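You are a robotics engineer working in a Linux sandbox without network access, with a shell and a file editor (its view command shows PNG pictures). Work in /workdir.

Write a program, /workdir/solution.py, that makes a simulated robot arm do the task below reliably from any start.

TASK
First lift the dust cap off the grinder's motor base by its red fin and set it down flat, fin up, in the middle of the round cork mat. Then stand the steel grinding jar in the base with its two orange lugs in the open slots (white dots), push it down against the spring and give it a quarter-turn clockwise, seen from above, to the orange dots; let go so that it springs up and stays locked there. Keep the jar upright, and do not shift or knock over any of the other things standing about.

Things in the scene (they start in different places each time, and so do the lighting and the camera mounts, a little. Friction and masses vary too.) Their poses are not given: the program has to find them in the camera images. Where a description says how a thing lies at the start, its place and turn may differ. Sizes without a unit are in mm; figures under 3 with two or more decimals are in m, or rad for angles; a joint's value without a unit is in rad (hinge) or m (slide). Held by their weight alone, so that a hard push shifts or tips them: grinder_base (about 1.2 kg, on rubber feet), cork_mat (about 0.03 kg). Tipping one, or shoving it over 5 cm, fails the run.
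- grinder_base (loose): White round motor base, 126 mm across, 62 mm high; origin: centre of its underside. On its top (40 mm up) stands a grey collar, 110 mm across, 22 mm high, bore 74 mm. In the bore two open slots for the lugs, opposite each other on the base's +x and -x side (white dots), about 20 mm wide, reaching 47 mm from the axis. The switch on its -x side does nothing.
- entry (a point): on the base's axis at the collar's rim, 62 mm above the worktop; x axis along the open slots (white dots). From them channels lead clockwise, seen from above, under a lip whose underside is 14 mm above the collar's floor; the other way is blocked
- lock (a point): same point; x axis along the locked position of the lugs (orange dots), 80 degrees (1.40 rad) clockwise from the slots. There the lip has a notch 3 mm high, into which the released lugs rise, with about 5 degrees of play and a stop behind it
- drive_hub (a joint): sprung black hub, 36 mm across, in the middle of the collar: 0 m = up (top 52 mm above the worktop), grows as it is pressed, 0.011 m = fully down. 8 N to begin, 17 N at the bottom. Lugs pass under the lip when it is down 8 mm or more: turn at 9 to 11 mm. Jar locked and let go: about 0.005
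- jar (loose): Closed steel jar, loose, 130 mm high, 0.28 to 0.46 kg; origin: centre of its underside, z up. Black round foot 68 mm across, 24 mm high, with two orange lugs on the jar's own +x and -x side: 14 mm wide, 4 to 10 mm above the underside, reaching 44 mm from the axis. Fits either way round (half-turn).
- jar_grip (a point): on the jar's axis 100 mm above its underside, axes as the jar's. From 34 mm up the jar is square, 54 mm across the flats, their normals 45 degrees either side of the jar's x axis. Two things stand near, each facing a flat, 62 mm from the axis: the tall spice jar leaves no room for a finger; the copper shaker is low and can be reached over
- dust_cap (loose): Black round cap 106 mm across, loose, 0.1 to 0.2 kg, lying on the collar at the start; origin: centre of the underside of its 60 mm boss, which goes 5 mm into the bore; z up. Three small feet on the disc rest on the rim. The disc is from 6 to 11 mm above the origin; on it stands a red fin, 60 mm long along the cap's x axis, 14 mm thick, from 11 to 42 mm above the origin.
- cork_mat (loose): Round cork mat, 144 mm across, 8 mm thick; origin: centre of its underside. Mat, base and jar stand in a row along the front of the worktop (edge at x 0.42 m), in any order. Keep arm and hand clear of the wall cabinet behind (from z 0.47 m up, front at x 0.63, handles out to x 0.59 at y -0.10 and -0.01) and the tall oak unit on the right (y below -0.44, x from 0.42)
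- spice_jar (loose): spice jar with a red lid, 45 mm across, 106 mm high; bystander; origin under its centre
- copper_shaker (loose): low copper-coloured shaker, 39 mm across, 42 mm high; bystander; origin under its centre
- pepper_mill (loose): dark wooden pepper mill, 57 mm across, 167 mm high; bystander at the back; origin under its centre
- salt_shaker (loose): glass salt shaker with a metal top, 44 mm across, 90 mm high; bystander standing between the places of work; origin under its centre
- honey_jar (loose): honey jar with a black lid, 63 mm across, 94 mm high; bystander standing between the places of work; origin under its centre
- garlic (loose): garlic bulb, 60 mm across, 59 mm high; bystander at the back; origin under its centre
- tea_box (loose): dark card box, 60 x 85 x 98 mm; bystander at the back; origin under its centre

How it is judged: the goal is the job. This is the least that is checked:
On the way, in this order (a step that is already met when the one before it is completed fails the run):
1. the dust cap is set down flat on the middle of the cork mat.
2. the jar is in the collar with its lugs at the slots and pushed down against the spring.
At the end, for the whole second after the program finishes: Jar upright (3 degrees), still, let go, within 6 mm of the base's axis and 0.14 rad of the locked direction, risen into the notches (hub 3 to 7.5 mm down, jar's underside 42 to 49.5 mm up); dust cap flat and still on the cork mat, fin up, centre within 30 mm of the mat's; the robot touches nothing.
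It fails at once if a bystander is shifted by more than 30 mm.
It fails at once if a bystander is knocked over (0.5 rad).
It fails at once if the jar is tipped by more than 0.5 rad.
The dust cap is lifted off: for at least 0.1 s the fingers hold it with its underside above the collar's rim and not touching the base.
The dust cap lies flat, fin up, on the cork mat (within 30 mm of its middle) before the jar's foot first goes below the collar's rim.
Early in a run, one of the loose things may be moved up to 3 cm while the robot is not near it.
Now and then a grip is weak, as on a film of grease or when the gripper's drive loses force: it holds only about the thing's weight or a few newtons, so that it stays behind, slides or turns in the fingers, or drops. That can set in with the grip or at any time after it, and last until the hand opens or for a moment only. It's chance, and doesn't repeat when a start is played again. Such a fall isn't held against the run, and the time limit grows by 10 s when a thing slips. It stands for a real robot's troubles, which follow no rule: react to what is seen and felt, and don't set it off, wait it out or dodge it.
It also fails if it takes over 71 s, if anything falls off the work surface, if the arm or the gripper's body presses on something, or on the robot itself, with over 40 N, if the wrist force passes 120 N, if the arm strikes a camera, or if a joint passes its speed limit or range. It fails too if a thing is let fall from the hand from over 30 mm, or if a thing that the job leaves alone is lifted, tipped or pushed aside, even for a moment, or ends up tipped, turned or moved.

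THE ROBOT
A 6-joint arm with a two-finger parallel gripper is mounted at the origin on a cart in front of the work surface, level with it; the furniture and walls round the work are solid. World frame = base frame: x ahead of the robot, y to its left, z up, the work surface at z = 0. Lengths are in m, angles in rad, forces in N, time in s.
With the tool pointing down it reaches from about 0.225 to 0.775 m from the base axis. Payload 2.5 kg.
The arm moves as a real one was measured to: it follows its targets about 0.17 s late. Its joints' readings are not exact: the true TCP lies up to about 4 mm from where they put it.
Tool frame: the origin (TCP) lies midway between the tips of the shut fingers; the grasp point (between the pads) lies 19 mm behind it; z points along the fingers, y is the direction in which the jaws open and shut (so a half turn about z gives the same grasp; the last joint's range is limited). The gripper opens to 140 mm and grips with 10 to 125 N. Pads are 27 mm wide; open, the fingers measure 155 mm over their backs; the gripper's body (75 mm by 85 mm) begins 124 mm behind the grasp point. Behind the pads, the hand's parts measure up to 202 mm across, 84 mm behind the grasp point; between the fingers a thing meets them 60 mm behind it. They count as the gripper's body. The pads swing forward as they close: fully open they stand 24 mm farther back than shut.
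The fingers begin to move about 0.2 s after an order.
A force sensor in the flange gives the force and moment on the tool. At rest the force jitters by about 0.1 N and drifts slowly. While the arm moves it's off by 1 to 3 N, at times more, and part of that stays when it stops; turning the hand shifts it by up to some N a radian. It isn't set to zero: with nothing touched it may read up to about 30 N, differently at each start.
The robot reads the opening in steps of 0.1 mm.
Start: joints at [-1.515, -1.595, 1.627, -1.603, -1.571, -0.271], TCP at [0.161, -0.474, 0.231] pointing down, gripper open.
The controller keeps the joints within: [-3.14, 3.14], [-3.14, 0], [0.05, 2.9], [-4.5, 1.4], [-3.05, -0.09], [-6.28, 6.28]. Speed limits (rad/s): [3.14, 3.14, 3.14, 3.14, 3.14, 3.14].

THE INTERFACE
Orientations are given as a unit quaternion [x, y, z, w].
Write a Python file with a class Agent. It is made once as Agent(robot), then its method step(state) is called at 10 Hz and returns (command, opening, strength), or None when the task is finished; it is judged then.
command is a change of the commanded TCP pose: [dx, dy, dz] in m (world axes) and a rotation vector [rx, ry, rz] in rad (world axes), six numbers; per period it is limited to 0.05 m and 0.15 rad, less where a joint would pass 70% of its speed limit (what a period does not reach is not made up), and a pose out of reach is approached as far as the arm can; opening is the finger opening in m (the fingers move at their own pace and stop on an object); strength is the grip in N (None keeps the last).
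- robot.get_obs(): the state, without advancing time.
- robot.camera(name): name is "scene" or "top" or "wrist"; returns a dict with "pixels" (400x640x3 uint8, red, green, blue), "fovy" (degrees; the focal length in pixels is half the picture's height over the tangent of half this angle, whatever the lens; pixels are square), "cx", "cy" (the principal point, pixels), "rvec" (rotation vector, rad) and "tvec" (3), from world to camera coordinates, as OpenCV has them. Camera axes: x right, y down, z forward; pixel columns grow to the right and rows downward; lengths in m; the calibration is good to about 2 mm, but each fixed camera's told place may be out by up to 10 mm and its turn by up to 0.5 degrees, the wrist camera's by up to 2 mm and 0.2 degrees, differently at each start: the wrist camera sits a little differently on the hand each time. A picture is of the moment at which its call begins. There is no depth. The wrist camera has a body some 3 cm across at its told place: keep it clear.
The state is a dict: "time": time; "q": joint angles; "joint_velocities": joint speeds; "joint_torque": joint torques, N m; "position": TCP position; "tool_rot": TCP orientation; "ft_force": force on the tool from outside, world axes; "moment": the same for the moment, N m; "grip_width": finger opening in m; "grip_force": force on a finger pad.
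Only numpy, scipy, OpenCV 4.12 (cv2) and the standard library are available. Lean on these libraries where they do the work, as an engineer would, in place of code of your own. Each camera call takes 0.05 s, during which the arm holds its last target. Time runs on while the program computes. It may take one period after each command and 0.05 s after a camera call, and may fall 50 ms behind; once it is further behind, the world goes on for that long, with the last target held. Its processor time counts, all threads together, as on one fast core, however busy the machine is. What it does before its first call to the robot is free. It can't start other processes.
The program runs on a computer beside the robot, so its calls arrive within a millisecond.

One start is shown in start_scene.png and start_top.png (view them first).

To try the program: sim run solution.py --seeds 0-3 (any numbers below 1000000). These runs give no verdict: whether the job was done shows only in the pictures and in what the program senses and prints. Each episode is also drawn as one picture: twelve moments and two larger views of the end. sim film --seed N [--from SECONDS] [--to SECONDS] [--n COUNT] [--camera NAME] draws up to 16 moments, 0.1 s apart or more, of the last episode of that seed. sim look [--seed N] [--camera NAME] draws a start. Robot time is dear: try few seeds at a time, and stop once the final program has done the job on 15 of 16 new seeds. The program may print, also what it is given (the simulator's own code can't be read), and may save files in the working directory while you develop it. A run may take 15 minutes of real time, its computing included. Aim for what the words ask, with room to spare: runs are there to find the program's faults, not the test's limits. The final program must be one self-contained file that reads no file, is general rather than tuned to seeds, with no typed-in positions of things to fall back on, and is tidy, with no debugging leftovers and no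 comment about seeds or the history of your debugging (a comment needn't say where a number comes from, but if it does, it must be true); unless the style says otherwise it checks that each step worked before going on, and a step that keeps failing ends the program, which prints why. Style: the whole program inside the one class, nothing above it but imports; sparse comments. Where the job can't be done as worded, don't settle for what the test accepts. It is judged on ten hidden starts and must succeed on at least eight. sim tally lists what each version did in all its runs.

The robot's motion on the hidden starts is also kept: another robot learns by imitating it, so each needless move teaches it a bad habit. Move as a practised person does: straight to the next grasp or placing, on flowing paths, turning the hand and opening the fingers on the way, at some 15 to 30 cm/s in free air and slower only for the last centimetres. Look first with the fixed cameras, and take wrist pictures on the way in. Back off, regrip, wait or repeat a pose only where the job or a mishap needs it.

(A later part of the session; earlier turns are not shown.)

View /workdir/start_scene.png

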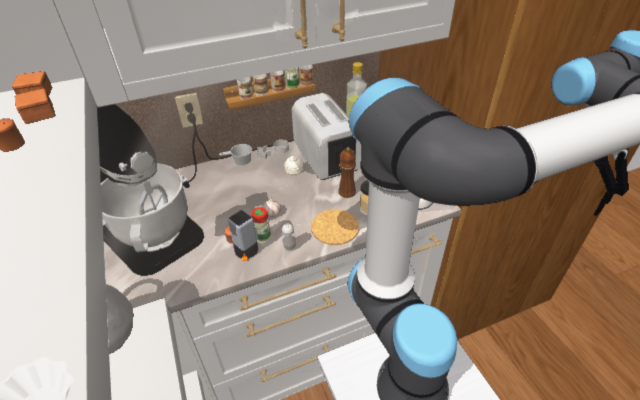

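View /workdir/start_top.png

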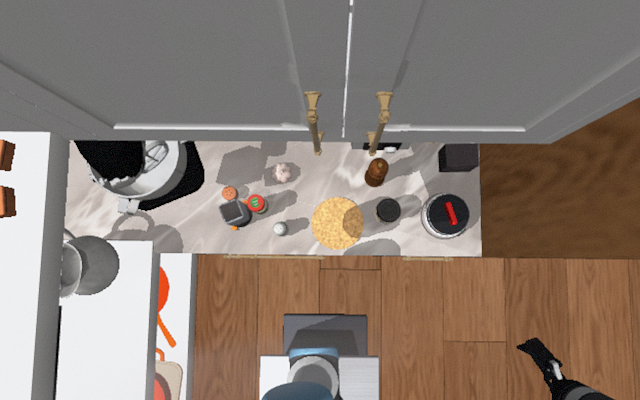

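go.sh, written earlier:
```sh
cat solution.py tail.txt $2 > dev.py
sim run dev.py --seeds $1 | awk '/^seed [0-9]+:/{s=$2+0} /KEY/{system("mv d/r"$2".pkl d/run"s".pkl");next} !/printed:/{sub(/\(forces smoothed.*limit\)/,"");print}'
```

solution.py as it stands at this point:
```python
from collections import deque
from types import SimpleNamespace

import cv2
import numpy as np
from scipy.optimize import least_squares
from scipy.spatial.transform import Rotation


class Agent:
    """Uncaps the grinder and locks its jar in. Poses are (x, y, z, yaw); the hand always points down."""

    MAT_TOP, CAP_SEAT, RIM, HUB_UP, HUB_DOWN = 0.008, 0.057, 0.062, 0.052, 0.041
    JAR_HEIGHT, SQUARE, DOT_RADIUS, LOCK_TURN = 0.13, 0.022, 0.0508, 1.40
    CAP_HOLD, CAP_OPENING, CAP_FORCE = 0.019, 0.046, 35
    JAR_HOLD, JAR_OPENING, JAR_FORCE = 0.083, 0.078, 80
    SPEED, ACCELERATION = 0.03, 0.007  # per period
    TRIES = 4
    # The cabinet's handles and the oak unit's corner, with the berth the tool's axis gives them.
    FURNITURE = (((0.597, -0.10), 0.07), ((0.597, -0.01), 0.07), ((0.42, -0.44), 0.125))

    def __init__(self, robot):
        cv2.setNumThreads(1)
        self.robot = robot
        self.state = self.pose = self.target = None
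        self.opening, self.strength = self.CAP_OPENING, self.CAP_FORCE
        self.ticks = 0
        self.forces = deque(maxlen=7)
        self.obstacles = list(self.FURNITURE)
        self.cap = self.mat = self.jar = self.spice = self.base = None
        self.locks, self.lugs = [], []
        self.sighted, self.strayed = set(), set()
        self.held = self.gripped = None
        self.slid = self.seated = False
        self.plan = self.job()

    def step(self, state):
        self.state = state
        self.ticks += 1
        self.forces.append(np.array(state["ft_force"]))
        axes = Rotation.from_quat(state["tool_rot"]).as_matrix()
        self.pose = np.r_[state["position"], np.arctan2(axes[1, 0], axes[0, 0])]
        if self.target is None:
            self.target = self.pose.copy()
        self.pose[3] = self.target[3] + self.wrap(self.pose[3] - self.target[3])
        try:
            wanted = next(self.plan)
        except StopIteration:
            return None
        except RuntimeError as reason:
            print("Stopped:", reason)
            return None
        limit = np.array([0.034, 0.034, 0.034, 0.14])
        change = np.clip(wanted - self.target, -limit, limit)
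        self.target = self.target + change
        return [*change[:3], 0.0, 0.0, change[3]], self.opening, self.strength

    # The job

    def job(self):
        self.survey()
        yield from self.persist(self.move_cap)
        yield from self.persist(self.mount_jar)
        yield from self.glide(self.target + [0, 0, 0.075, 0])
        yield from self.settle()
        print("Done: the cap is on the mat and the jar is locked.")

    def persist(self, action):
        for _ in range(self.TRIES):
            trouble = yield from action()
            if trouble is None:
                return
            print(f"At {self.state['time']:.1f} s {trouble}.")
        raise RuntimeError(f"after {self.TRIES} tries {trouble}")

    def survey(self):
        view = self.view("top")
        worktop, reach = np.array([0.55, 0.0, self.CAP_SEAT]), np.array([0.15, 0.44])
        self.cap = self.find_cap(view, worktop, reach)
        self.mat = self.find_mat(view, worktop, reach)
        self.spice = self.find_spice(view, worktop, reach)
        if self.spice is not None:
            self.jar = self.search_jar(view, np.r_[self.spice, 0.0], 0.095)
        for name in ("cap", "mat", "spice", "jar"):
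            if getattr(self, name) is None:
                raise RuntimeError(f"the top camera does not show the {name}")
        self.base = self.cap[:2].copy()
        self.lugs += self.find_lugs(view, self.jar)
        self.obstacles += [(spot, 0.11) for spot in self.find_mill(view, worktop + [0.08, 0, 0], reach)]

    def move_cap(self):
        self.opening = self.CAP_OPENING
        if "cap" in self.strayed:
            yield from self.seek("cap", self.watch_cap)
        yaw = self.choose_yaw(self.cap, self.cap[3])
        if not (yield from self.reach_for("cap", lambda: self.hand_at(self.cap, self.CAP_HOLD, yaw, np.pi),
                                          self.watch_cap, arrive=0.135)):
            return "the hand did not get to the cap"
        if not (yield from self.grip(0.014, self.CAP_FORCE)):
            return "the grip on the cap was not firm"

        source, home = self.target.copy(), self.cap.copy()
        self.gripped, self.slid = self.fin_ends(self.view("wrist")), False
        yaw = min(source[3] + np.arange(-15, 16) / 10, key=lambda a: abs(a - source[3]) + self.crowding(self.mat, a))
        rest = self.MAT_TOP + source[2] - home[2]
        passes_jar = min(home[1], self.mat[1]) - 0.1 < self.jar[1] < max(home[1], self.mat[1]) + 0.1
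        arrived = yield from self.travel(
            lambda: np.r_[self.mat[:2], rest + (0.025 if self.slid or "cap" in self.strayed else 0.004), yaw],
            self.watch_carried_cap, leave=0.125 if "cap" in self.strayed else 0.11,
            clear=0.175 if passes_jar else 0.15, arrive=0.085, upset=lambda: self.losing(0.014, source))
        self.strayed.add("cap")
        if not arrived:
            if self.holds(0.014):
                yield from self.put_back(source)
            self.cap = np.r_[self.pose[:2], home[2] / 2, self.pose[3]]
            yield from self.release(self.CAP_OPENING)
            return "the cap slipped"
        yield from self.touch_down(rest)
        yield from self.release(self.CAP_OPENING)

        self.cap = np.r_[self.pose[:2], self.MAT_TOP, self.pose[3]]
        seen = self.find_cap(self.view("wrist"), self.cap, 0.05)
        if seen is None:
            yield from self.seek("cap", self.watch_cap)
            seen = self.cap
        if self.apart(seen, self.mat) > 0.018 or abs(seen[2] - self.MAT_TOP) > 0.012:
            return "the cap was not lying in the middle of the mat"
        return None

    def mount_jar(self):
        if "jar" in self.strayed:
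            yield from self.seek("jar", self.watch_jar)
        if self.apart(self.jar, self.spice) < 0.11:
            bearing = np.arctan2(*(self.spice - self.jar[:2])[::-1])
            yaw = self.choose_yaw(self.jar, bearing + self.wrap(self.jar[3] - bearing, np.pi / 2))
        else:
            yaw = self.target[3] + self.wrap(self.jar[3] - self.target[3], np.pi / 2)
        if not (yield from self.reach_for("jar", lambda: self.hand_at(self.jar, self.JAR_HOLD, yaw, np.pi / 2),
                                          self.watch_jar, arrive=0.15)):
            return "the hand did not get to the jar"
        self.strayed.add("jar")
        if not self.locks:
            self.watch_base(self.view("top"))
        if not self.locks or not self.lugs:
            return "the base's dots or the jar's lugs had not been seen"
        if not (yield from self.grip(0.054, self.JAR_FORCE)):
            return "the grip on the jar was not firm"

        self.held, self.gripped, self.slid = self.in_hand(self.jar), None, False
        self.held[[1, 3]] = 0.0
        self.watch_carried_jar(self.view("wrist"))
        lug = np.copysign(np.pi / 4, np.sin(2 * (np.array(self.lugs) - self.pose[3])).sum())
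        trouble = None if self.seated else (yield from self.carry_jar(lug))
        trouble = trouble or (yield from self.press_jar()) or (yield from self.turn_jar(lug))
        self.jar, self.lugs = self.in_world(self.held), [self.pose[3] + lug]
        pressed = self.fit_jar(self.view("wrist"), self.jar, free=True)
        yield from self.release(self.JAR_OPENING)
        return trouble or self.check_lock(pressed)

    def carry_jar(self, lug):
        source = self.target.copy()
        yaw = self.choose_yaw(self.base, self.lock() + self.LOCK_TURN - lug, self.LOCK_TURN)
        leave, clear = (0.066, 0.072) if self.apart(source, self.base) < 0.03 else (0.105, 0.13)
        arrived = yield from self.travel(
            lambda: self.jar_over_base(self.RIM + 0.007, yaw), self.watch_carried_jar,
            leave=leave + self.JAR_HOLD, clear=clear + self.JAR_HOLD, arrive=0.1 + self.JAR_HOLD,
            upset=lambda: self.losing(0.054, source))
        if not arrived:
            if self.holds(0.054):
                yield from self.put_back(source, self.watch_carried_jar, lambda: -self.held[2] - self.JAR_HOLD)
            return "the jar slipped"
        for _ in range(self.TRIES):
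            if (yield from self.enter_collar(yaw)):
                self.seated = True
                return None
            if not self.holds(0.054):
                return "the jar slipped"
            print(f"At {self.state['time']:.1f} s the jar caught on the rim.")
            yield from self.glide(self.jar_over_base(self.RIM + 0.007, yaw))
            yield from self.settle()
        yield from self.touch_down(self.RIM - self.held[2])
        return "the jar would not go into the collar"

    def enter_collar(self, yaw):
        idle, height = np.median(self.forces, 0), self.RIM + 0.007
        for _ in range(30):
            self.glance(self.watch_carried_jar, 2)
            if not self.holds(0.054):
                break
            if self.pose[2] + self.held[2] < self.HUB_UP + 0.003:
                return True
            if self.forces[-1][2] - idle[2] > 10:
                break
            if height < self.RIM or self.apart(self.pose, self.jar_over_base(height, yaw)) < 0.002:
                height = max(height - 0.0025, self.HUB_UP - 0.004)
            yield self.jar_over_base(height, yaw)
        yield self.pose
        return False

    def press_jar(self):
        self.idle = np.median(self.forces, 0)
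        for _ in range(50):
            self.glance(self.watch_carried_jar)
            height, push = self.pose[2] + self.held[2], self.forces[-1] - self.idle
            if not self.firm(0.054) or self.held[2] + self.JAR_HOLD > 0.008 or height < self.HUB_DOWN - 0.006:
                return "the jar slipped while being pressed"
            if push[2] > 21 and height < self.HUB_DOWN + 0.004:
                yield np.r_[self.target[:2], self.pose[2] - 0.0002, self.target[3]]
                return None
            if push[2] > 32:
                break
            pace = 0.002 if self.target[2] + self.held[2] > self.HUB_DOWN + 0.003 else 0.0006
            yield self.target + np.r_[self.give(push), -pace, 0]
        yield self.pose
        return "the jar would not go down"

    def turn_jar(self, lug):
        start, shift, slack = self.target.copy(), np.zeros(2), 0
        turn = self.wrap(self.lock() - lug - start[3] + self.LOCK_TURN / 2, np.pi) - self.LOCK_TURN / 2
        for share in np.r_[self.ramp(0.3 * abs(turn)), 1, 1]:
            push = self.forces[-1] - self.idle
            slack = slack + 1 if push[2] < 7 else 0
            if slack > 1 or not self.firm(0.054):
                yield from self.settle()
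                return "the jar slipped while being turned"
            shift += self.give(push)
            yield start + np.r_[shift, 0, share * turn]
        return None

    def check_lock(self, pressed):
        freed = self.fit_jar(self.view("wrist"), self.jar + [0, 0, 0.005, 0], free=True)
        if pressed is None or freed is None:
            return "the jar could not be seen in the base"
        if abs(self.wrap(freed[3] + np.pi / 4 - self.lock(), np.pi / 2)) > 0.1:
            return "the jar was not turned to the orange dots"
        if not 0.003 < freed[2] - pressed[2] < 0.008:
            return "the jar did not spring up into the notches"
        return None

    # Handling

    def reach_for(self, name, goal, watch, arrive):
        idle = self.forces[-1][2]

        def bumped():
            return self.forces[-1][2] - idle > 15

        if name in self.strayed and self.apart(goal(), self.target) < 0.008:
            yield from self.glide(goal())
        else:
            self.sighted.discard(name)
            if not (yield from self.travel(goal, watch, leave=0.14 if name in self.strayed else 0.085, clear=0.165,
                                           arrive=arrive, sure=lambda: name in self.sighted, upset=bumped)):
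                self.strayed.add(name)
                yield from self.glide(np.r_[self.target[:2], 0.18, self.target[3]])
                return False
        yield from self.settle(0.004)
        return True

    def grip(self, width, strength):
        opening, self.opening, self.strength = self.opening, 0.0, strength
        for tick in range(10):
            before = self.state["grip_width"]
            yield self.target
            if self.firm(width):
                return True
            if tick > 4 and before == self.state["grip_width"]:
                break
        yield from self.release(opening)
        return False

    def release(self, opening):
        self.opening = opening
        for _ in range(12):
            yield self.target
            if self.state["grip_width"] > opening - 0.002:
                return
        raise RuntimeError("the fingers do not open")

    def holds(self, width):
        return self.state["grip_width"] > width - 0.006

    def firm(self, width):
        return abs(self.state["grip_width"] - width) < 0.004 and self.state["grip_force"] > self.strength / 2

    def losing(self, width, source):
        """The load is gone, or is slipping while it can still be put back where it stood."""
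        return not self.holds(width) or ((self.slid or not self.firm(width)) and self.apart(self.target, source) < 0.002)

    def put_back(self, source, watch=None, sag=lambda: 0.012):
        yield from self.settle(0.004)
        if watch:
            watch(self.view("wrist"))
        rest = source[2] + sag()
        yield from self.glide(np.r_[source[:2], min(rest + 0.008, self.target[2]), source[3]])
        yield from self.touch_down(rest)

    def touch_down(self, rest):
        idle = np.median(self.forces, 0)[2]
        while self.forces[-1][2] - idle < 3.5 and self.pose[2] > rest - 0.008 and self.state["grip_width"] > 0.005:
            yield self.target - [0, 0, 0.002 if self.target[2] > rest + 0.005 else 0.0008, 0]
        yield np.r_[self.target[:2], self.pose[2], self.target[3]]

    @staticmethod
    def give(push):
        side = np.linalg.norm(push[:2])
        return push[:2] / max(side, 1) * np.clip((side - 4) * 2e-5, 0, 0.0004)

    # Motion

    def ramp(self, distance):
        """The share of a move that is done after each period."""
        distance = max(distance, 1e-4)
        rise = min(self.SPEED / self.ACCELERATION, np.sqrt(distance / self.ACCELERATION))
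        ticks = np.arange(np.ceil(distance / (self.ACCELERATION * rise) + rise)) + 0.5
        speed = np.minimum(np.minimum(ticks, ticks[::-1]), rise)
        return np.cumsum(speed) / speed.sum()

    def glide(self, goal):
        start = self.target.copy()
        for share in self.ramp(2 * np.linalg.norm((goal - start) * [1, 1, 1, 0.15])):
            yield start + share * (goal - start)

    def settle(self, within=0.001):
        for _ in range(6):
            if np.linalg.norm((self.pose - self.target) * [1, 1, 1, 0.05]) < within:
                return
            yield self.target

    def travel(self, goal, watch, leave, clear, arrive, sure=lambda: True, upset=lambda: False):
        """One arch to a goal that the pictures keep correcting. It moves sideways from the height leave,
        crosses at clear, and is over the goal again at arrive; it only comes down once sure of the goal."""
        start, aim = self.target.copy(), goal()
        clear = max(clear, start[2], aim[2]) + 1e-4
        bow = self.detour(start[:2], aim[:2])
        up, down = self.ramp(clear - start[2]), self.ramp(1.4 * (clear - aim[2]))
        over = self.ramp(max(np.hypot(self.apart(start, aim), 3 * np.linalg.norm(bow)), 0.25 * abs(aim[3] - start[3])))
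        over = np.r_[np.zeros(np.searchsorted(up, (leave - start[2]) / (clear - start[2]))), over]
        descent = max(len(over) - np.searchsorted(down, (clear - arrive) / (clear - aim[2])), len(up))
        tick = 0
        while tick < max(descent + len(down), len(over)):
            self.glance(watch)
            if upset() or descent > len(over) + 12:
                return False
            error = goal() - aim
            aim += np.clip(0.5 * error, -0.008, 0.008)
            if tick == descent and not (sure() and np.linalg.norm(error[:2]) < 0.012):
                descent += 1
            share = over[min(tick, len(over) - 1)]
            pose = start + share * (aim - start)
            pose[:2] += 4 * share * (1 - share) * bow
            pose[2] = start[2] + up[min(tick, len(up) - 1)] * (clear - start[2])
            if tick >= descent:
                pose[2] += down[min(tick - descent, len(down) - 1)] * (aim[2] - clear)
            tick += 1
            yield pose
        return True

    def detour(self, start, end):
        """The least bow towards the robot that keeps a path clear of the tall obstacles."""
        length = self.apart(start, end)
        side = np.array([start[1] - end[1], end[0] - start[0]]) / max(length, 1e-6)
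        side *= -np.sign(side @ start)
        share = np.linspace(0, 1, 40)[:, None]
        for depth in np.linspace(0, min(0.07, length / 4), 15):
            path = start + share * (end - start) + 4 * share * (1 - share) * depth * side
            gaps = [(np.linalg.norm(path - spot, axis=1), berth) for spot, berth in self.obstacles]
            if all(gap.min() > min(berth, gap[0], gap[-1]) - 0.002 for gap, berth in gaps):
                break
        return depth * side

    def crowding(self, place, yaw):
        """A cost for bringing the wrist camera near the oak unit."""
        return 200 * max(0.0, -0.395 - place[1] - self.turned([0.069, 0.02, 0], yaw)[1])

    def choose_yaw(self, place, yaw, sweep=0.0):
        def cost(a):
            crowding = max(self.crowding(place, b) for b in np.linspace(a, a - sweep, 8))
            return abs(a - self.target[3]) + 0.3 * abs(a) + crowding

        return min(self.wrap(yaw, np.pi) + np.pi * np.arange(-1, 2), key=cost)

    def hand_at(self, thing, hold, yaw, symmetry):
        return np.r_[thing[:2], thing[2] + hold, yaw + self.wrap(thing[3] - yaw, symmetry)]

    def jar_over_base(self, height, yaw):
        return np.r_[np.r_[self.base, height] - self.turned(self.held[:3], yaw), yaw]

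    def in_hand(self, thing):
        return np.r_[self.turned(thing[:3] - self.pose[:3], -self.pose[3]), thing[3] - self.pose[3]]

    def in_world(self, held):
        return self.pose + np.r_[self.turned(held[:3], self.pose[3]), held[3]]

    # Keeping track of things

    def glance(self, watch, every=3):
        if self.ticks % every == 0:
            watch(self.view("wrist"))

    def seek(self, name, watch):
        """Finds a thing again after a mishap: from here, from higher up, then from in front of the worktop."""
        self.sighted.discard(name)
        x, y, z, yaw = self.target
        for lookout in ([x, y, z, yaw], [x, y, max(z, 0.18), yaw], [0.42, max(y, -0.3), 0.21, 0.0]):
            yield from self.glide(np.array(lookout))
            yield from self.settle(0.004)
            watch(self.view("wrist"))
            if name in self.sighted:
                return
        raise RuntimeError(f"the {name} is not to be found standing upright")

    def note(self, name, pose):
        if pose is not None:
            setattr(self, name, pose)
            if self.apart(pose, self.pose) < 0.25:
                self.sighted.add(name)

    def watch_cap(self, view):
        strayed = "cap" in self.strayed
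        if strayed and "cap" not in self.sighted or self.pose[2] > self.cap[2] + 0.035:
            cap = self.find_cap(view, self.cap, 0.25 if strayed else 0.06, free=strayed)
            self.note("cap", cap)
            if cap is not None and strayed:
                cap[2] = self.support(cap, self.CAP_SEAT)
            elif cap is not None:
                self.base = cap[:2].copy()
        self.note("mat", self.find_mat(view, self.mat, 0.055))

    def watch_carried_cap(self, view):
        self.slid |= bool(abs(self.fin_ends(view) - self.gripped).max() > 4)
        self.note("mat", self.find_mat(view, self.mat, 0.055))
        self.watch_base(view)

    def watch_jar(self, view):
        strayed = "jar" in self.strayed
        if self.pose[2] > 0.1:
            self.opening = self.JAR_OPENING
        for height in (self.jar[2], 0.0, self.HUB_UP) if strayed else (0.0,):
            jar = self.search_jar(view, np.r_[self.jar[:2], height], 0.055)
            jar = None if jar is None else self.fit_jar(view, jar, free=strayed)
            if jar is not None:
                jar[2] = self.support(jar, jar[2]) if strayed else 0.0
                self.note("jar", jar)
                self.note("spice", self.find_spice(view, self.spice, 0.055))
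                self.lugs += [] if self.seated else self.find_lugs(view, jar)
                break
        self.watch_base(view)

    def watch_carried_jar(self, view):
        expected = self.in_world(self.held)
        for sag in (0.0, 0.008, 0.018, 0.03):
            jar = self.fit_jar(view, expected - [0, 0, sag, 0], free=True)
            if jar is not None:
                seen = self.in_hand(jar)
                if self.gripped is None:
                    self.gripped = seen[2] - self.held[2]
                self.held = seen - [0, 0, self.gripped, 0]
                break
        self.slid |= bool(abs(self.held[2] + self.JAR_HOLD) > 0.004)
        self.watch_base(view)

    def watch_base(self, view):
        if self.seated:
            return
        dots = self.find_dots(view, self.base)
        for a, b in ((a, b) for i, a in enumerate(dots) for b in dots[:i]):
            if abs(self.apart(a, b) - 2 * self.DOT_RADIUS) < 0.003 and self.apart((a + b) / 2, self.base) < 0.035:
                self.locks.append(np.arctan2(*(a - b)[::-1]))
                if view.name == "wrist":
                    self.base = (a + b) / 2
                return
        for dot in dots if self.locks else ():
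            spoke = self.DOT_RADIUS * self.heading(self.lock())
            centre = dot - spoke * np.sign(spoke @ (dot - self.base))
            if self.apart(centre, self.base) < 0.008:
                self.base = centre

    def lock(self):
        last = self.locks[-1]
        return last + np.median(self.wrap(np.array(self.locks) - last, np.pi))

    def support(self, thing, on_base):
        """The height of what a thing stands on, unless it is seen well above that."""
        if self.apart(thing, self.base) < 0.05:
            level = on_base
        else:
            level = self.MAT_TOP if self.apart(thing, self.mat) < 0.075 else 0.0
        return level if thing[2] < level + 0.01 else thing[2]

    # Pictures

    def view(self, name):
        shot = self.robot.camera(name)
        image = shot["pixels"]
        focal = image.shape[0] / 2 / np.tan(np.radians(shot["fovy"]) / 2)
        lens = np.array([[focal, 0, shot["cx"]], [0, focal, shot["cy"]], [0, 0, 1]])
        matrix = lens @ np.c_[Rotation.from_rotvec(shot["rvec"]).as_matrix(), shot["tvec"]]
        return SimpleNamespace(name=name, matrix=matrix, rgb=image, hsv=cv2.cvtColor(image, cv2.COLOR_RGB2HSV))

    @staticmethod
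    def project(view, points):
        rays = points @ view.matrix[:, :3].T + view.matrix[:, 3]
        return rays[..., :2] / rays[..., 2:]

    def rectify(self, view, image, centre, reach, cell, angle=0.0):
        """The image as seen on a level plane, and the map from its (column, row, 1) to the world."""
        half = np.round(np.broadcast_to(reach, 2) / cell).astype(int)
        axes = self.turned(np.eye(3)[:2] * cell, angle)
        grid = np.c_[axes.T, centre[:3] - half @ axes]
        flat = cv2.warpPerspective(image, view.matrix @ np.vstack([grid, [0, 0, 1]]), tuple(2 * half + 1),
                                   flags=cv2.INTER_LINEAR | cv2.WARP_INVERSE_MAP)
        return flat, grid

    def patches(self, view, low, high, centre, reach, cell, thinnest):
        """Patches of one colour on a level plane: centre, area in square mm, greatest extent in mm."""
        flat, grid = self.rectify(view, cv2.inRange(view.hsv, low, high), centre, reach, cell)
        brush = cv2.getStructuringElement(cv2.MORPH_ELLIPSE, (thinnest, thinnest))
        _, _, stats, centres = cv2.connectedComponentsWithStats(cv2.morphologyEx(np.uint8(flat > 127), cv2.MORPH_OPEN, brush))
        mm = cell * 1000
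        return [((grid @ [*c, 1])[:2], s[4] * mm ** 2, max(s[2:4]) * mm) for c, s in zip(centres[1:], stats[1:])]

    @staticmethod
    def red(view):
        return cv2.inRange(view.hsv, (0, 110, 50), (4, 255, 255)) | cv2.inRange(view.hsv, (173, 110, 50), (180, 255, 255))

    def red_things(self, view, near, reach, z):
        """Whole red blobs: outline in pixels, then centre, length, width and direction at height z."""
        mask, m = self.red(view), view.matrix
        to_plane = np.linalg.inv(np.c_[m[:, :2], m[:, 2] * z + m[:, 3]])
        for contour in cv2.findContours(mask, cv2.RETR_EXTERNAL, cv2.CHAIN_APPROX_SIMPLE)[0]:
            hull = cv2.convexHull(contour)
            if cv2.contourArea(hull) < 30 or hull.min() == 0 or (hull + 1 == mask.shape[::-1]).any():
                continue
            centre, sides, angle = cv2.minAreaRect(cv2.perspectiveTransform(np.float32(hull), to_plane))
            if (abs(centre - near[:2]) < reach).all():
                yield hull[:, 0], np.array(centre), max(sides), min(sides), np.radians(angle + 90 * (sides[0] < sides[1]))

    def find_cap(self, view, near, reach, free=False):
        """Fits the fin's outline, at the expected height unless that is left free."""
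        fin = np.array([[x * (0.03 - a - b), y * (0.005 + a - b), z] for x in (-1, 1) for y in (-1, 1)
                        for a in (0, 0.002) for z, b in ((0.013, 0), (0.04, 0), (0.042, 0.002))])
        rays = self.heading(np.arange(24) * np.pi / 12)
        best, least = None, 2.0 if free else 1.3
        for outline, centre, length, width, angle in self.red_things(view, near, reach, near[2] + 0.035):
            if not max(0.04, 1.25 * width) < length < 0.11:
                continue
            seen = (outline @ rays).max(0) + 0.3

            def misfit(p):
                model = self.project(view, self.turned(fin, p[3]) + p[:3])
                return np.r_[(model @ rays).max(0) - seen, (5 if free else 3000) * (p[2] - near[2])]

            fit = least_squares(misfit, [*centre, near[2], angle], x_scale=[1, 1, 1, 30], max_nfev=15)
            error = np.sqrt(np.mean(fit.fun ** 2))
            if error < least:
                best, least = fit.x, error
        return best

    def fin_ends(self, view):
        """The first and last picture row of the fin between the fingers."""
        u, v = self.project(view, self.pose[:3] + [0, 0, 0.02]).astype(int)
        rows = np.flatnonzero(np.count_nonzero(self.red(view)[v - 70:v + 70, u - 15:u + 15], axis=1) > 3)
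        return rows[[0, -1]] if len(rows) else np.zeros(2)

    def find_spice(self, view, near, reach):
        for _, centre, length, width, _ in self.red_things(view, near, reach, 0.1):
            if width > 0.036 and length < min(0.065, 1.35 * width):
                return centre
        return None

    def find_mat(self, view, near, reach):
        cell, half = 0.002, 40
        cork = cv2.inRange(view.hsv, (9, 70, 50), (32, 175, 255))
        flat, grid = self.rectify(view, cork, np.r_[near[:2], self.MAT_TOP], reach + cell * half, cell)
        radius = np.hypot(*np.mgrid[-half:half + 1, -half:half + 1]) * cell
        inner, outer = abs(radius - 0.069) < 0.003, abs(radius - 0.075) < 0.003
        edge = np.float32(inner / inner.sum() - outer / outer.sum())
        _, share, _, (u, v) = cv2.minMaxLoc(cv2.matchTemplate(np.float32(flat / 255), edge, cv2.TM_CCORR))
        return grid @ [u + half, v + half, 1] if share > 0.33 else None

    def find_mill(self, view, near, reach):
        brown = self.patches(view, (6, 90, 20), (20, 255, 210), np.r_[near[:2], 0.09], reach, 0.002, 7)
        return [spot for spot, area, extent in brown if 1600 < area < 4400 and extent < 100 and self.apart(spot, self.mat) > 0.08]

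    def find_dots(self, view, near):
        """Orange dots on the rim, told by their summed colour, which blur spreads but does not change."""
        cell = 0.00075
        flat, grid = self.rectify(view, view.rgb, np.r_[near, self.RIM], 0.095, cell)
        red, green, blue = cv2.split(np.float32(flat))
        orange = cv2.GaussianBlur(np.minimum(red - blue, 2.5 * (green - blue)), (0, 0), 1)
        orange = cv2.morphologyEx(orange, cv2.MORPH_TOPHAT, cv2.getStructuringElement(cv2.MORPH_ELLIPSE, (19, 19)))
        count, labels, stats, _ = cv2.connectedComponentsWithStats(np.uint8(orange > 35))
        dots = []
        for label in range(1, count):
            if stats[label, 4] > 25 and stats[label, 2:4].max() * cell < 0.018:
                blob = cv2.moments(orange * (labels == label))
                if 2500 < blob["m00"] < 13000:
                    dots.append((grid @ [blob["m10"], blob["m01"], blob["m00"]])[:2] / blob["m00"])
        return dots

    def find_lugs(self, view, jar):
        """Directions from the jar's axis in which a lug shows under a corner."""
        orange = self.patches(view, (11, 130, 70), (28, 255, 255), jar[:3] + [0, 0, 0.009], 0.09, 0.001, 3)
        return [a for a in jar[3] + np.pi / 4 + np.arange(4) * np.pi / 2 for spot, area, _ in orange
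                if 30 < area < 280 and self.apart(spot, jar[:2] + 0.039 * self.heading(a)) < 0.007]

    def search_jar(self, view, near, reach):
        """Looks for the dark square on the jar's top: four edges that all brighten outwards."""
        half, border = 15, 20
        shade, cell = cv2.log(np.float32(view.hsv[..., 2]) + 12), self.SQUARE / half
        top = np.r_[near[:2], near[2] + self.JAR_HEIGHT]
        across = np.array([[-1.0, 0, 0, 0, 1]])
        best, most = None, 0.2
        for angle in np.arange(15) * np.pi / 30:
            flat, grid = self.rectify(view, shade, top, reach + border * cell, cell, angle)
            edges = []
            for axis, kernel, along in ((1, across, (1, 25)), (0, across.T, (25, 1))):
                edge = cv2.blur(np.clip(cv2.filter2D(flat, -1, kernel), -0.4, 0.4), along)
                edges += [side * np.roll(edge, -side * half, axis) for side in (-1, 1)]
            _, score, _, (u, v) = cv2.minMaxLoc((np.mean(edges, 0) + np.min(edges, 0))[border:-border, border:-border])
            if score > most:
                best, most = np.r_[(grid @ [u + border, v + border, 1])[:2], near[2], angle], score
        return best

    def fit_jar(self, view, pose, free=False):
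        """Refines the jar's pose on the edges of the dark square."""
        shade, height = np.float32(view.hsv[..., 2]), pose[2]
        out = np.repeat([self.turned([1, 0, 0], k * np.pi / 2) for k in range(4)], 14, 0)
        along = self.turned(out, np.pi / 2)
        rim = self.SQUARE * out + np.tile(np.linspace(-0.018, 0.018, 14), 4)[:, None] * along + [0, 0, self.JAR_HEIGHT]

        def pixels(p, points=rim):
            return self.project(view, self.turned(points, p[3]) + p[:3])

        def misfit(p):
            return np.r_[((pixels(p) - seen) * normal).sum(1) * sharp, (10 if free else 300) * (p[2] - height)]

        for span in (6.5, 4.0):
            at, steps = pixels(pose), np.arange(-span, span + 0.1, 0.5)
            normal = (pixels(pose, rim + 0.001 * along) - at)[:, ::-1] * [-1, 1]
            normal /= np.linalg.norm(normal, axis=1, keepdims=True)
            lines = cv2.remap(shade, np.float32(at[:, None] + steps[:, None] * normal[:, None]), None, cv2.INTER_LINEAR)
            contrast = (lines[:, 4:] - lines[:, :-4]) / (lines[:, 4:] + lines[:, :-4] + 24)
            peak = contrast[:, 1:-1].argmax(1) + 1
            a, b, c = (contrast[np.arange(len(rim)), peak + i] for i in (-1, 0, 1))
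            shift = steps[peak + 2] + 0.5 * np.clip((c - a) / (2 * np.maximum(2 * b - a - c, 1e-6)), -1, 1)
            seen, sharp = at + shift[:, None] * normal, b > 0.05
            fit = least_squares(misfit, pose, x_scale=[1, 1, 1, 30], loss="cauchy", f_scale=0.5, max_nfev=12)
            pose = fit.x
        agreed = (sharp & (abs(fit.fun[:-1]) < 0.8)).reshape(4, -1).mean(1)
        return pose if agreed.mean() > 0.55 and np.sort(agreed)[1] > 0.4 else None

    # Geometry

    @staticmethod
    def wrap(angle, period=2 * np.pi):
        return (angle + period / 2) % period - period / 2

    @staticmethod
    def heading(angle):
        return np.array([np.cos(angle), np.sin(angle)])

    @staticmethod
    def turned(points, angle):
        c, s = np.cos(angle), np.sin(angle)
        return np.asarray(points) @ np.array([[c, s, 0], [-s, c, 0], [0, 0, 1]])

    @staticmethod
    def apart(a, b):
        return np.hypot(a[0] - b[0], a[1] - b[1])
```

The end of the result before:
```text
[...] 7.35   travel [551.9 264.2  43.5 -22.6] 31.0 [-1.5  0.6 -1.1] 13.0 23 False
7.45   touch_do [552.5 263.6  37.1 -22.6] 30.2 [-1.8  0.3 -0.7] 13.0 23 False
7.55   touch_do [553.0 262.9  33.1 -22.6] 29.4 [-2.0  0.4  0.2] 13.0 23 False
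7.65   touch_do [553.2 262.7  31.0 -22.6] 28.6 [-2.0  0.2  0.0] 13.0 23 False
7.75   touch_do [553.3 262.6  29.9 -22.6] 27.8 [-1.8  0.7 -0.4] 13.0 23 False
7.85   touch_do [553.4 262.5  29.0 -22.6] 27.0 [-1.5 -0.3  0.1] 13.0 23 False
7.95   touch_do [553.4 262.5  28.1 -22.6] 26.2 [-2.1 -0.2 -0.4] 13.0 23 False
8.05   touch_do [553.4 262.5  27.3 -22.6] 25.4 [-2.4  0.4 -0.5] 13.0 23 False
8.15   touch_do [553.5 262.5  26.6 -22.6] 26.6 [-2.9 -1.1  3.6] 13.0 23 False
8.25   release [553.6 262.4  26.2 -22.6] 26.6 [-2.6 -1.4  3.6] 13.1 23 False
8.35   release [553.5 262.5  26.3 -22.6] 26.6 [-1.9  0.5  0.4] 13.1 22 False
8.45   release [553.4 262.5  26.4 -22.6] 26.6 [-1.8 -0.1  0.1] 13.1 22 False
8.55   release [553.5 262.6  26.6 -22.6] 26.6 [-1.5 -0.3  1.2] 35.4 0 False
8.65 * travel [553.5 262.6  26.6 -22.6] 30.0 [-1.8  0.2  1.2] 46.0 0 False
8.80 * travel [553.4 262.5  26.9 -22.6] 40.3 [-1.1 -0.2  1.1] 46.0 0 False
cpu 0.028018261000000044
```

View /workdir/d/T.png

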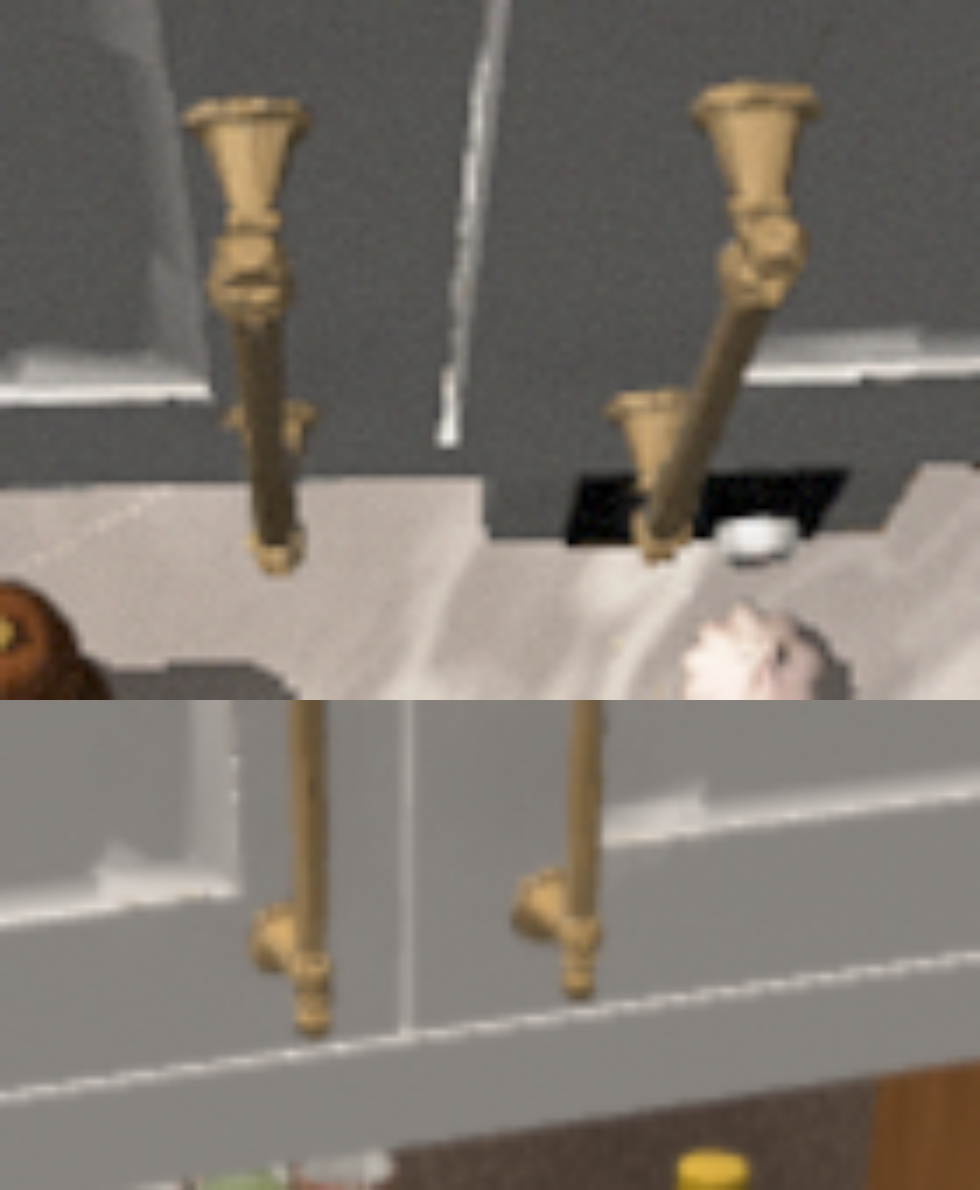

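```bash
cd /workdir; cat > ed.py <<'E'
s=open('solution.py').read()
def rep(a,b):
    global s
    assert s.count(a)==1,(s.count(a),a); s=s.replace(a,b)
def span(a,b,c):
    global s
    i=s.index(a); j=s.index(b,i); s=s[:i]+c+s[j:]
def save(): open('solution.py','w').write(s)
E
python3 - <<'E'
from ed import *
span('    def watch_base','    def lock(','''    def watch_base(self, view, refine=False):
        """A pair of dots gives the locked direction. From close above, one dot is enough to refine the axis."""
        if self.seated:
            return
        dots = self.find_dots(view, self.base)
        pairs = [(self.apart((a + b) / 2, self.base), a, b) for a, b in combinations(dots, 2)
                 if abs(self.apart(a, b) - 2 * self.DOT_RADIUS) < 0.003]
        offset, a, b = min(pairs, key=lambda pair: pair[0], default=(np.inf, None, None))
        if offset < (0.03 if view.name == "top" else 0.018):
            self.locks.append(np.arctan2(*(a - b)[::-1]))
            if view.name == "wrist" and (refine or offset > 0.01):
                self.base = (a + b) / 2
        elif refine and dots:
            spoke = self.DOT_RADIUS * self.heading(self.lock())
            centre = min((dot + side * spoke for dot in dots for side in (-1, 1)), key=lambda c: self.apart(c, self.base))
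            if self.apart(centre, self.base) < 0.012:
                self.base = centre

''')
rep("from types","from itertools import combinations\nfrom types")
rep('''> 0.004)
        self.watch_base(view)''','''> 0.004)
        self.watch_base(view, refine=self.apart(self.pose, self.base) < 0.05)''')
rep("2500 < blob","3000 < blob")
rep("< 13000","< 14000")
rep("self.strength / 2","0.8 * self.strength")
span('        if self.apart(self.jar, self.spice) < 0.11','        if not (yield from self.grip(0.054','''        yaw = self.choose_yaw(self.jar, self.free_flats()[3])
        if not (yield from self.reach_for("jar", lambda: self.hand_at(self.free_flats(), self.JAR_HOLD, yaw),
                                          self.watch_jar, arrive=0.15)):
            return "the hand did not get to the jar"
        if not self.locks:
            self.watch_base(self.view("top"))
        if not self.locks or not self.lugs:
            yield from self.travel(lambda: np.r_[self.base, 0.17, yaw], self.watch_jar, leave=0.14, clear=0.17, arrive=0.17)
            return "the base's dots or the jar's lugs had not been seen"
        self.strayed.add("jar")
''')
rep("self.CAP_HOLD, yaw, np.pi)","self.CAP_HOLD, yaw)")
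span('    def hand_at','    def jar_over_base','''    def free_flats(self):
        """The jar's pose, turned so that a grip across its y axis keeps the fingers off the spice jar."""
        crowded = self.jar[2] < 0.03 and self.apart(self.jar, self.spice) < 0.11
        facing = np.arctan2(*(self.spice - self.jar[:2])[::-1]) if crowded else self.jar_facing
        return np.r_[self.jar[:3], facing + self.wrap(self.jar[3] - facing, np.pi / 2)]

    def hand_at(self, thing, hold, yaw):
        return np.r_[thing[:2], thing[2] + hold, yaw + self.wrap(thing[3] - yaw, np.pi)]

''')
rep("def free_flats(self):","def free_flats(self, facing):")
rep('''        crowded = self.jar[2] < 0.03 and self.apart(self.jar, self.spice) < 0.11
        facing = np.arctan2(*(self.spice - self.jar[:2])[::-1]) if crowded else self.jar_facing
''','''        if self.jar[2] < 0.03 and self.apart(self.jar, self.spice) < 0.11:
            facing = np.arctan2(*(self.spice - self.jar[:2])[::-1])
''')
rep("self.free_flats()[3]","self.free_flats(self.target[3])[3]")
rep("self.free_flats(),","self.free_flats(yaw),")
rep('''            aim += np.clip(0.5 * error, -0.008, 0.008)
            if tick == descent and not (sure() and np.linalg.norm(error[:2]) < 0.012):''','''            size = np.linalg.norm(error * [1, 1, 1, 0.1])
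            aim += error * 0.008 / max(size, 0.016)
            if tick == descent and not (sure() and size < 0.016):''')
rep("if name in self.strayed and self.apart(goal(), self.target) < 0.008:","if name in self.strayed and self.apart(goal(), self.target) < 0.008 and abs(goal()[3] - self.target[3]) < 0.3:")
rep("self.held = self.gripped = None","self.held = self.gripped = self.idle = None")
rep('''        yield from self.touch_down(rest)
        yield from self.release(self.CAP_OPENING)
''','''        yield from self.touch_down(rest)
        yield from self.release(self.CAP_OPENING)
        if not self.locks:
            self.watch_base(self.view("top"))
''')
save()
E
bash go.sh 5,15,7,12,27,36
```

```text
seed 5: ran (23.65 s)
  peaks : {'wrist_N': 24.48, 'joint_speed': 0.39}
    lock rise 4.8 z 47.2 yaw 0.005 off 0.9 locks 1 sd 0.000
    Done: the cap is on the mat and the jar is locked.
seed 15: ran (22.95 s)
  peaks : {'wrist_N': 23.46, 'joint_speed': 0.43}
    lock rise 5.0 z 49.6 yaw 0.004 off 3.3 locks 2 sd 0.005
    Done: the cap is on the mat and the jar is locked.
seed 7: ran (24.2 s)
  peaks : {'wrist_N': 20.18, 'joint_speed': 0.34}
    lock rise 5.1 z 48.1 yaw 0.001 off 1.1 locks 7 sd 0.002
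    Done: the cap is on the mat and the jar is locked.
seed 12: ran (23.3 s)
  peaks : {'wrist_N': 28.96, 'joint_speed': 0.38}
    lock rise 5.4 z 48.4 yaw 0.005 off 1.4 locks 7 sd 0.001
    Done: the cap is on the mat and the jar is locked.
seed 27: ran (22.6 s)
  peaks : {'wrist_N': 25.71, 'joint_speed': 0.3}
    lock rise 5.8 z 46.9 yaw 0.004 off 1.1 locks 4 sd 0.000
    Done: the cap is on the mat and the jar is locked.
seed 36: ran (23.75 s)
  peaks : {'wrist_N': 25.61, 'joint_speed': 0.3}
    lock rise 5.7 z 46.1 yaw 0.002 off 1.2 locks 5 sd 0.000
    Done: the cap is on the mat and the jar is locked.
seed 5 drawn, picture: /workdir/pics/film_54_5.png
seed 7 drawn, picture: /workdir/pics/film_54_7.png
seed 12 drawn, picture: /workdir/pics/film_54_12.png
seed 15 drawn, picture: /workdir/pics/film_54_15.png
seed 27 drawn, picture: /workdir/pics/film_54_27.png
seed 36 drawn, picture: /workdir/pics/film_54_36.png
6 run
```

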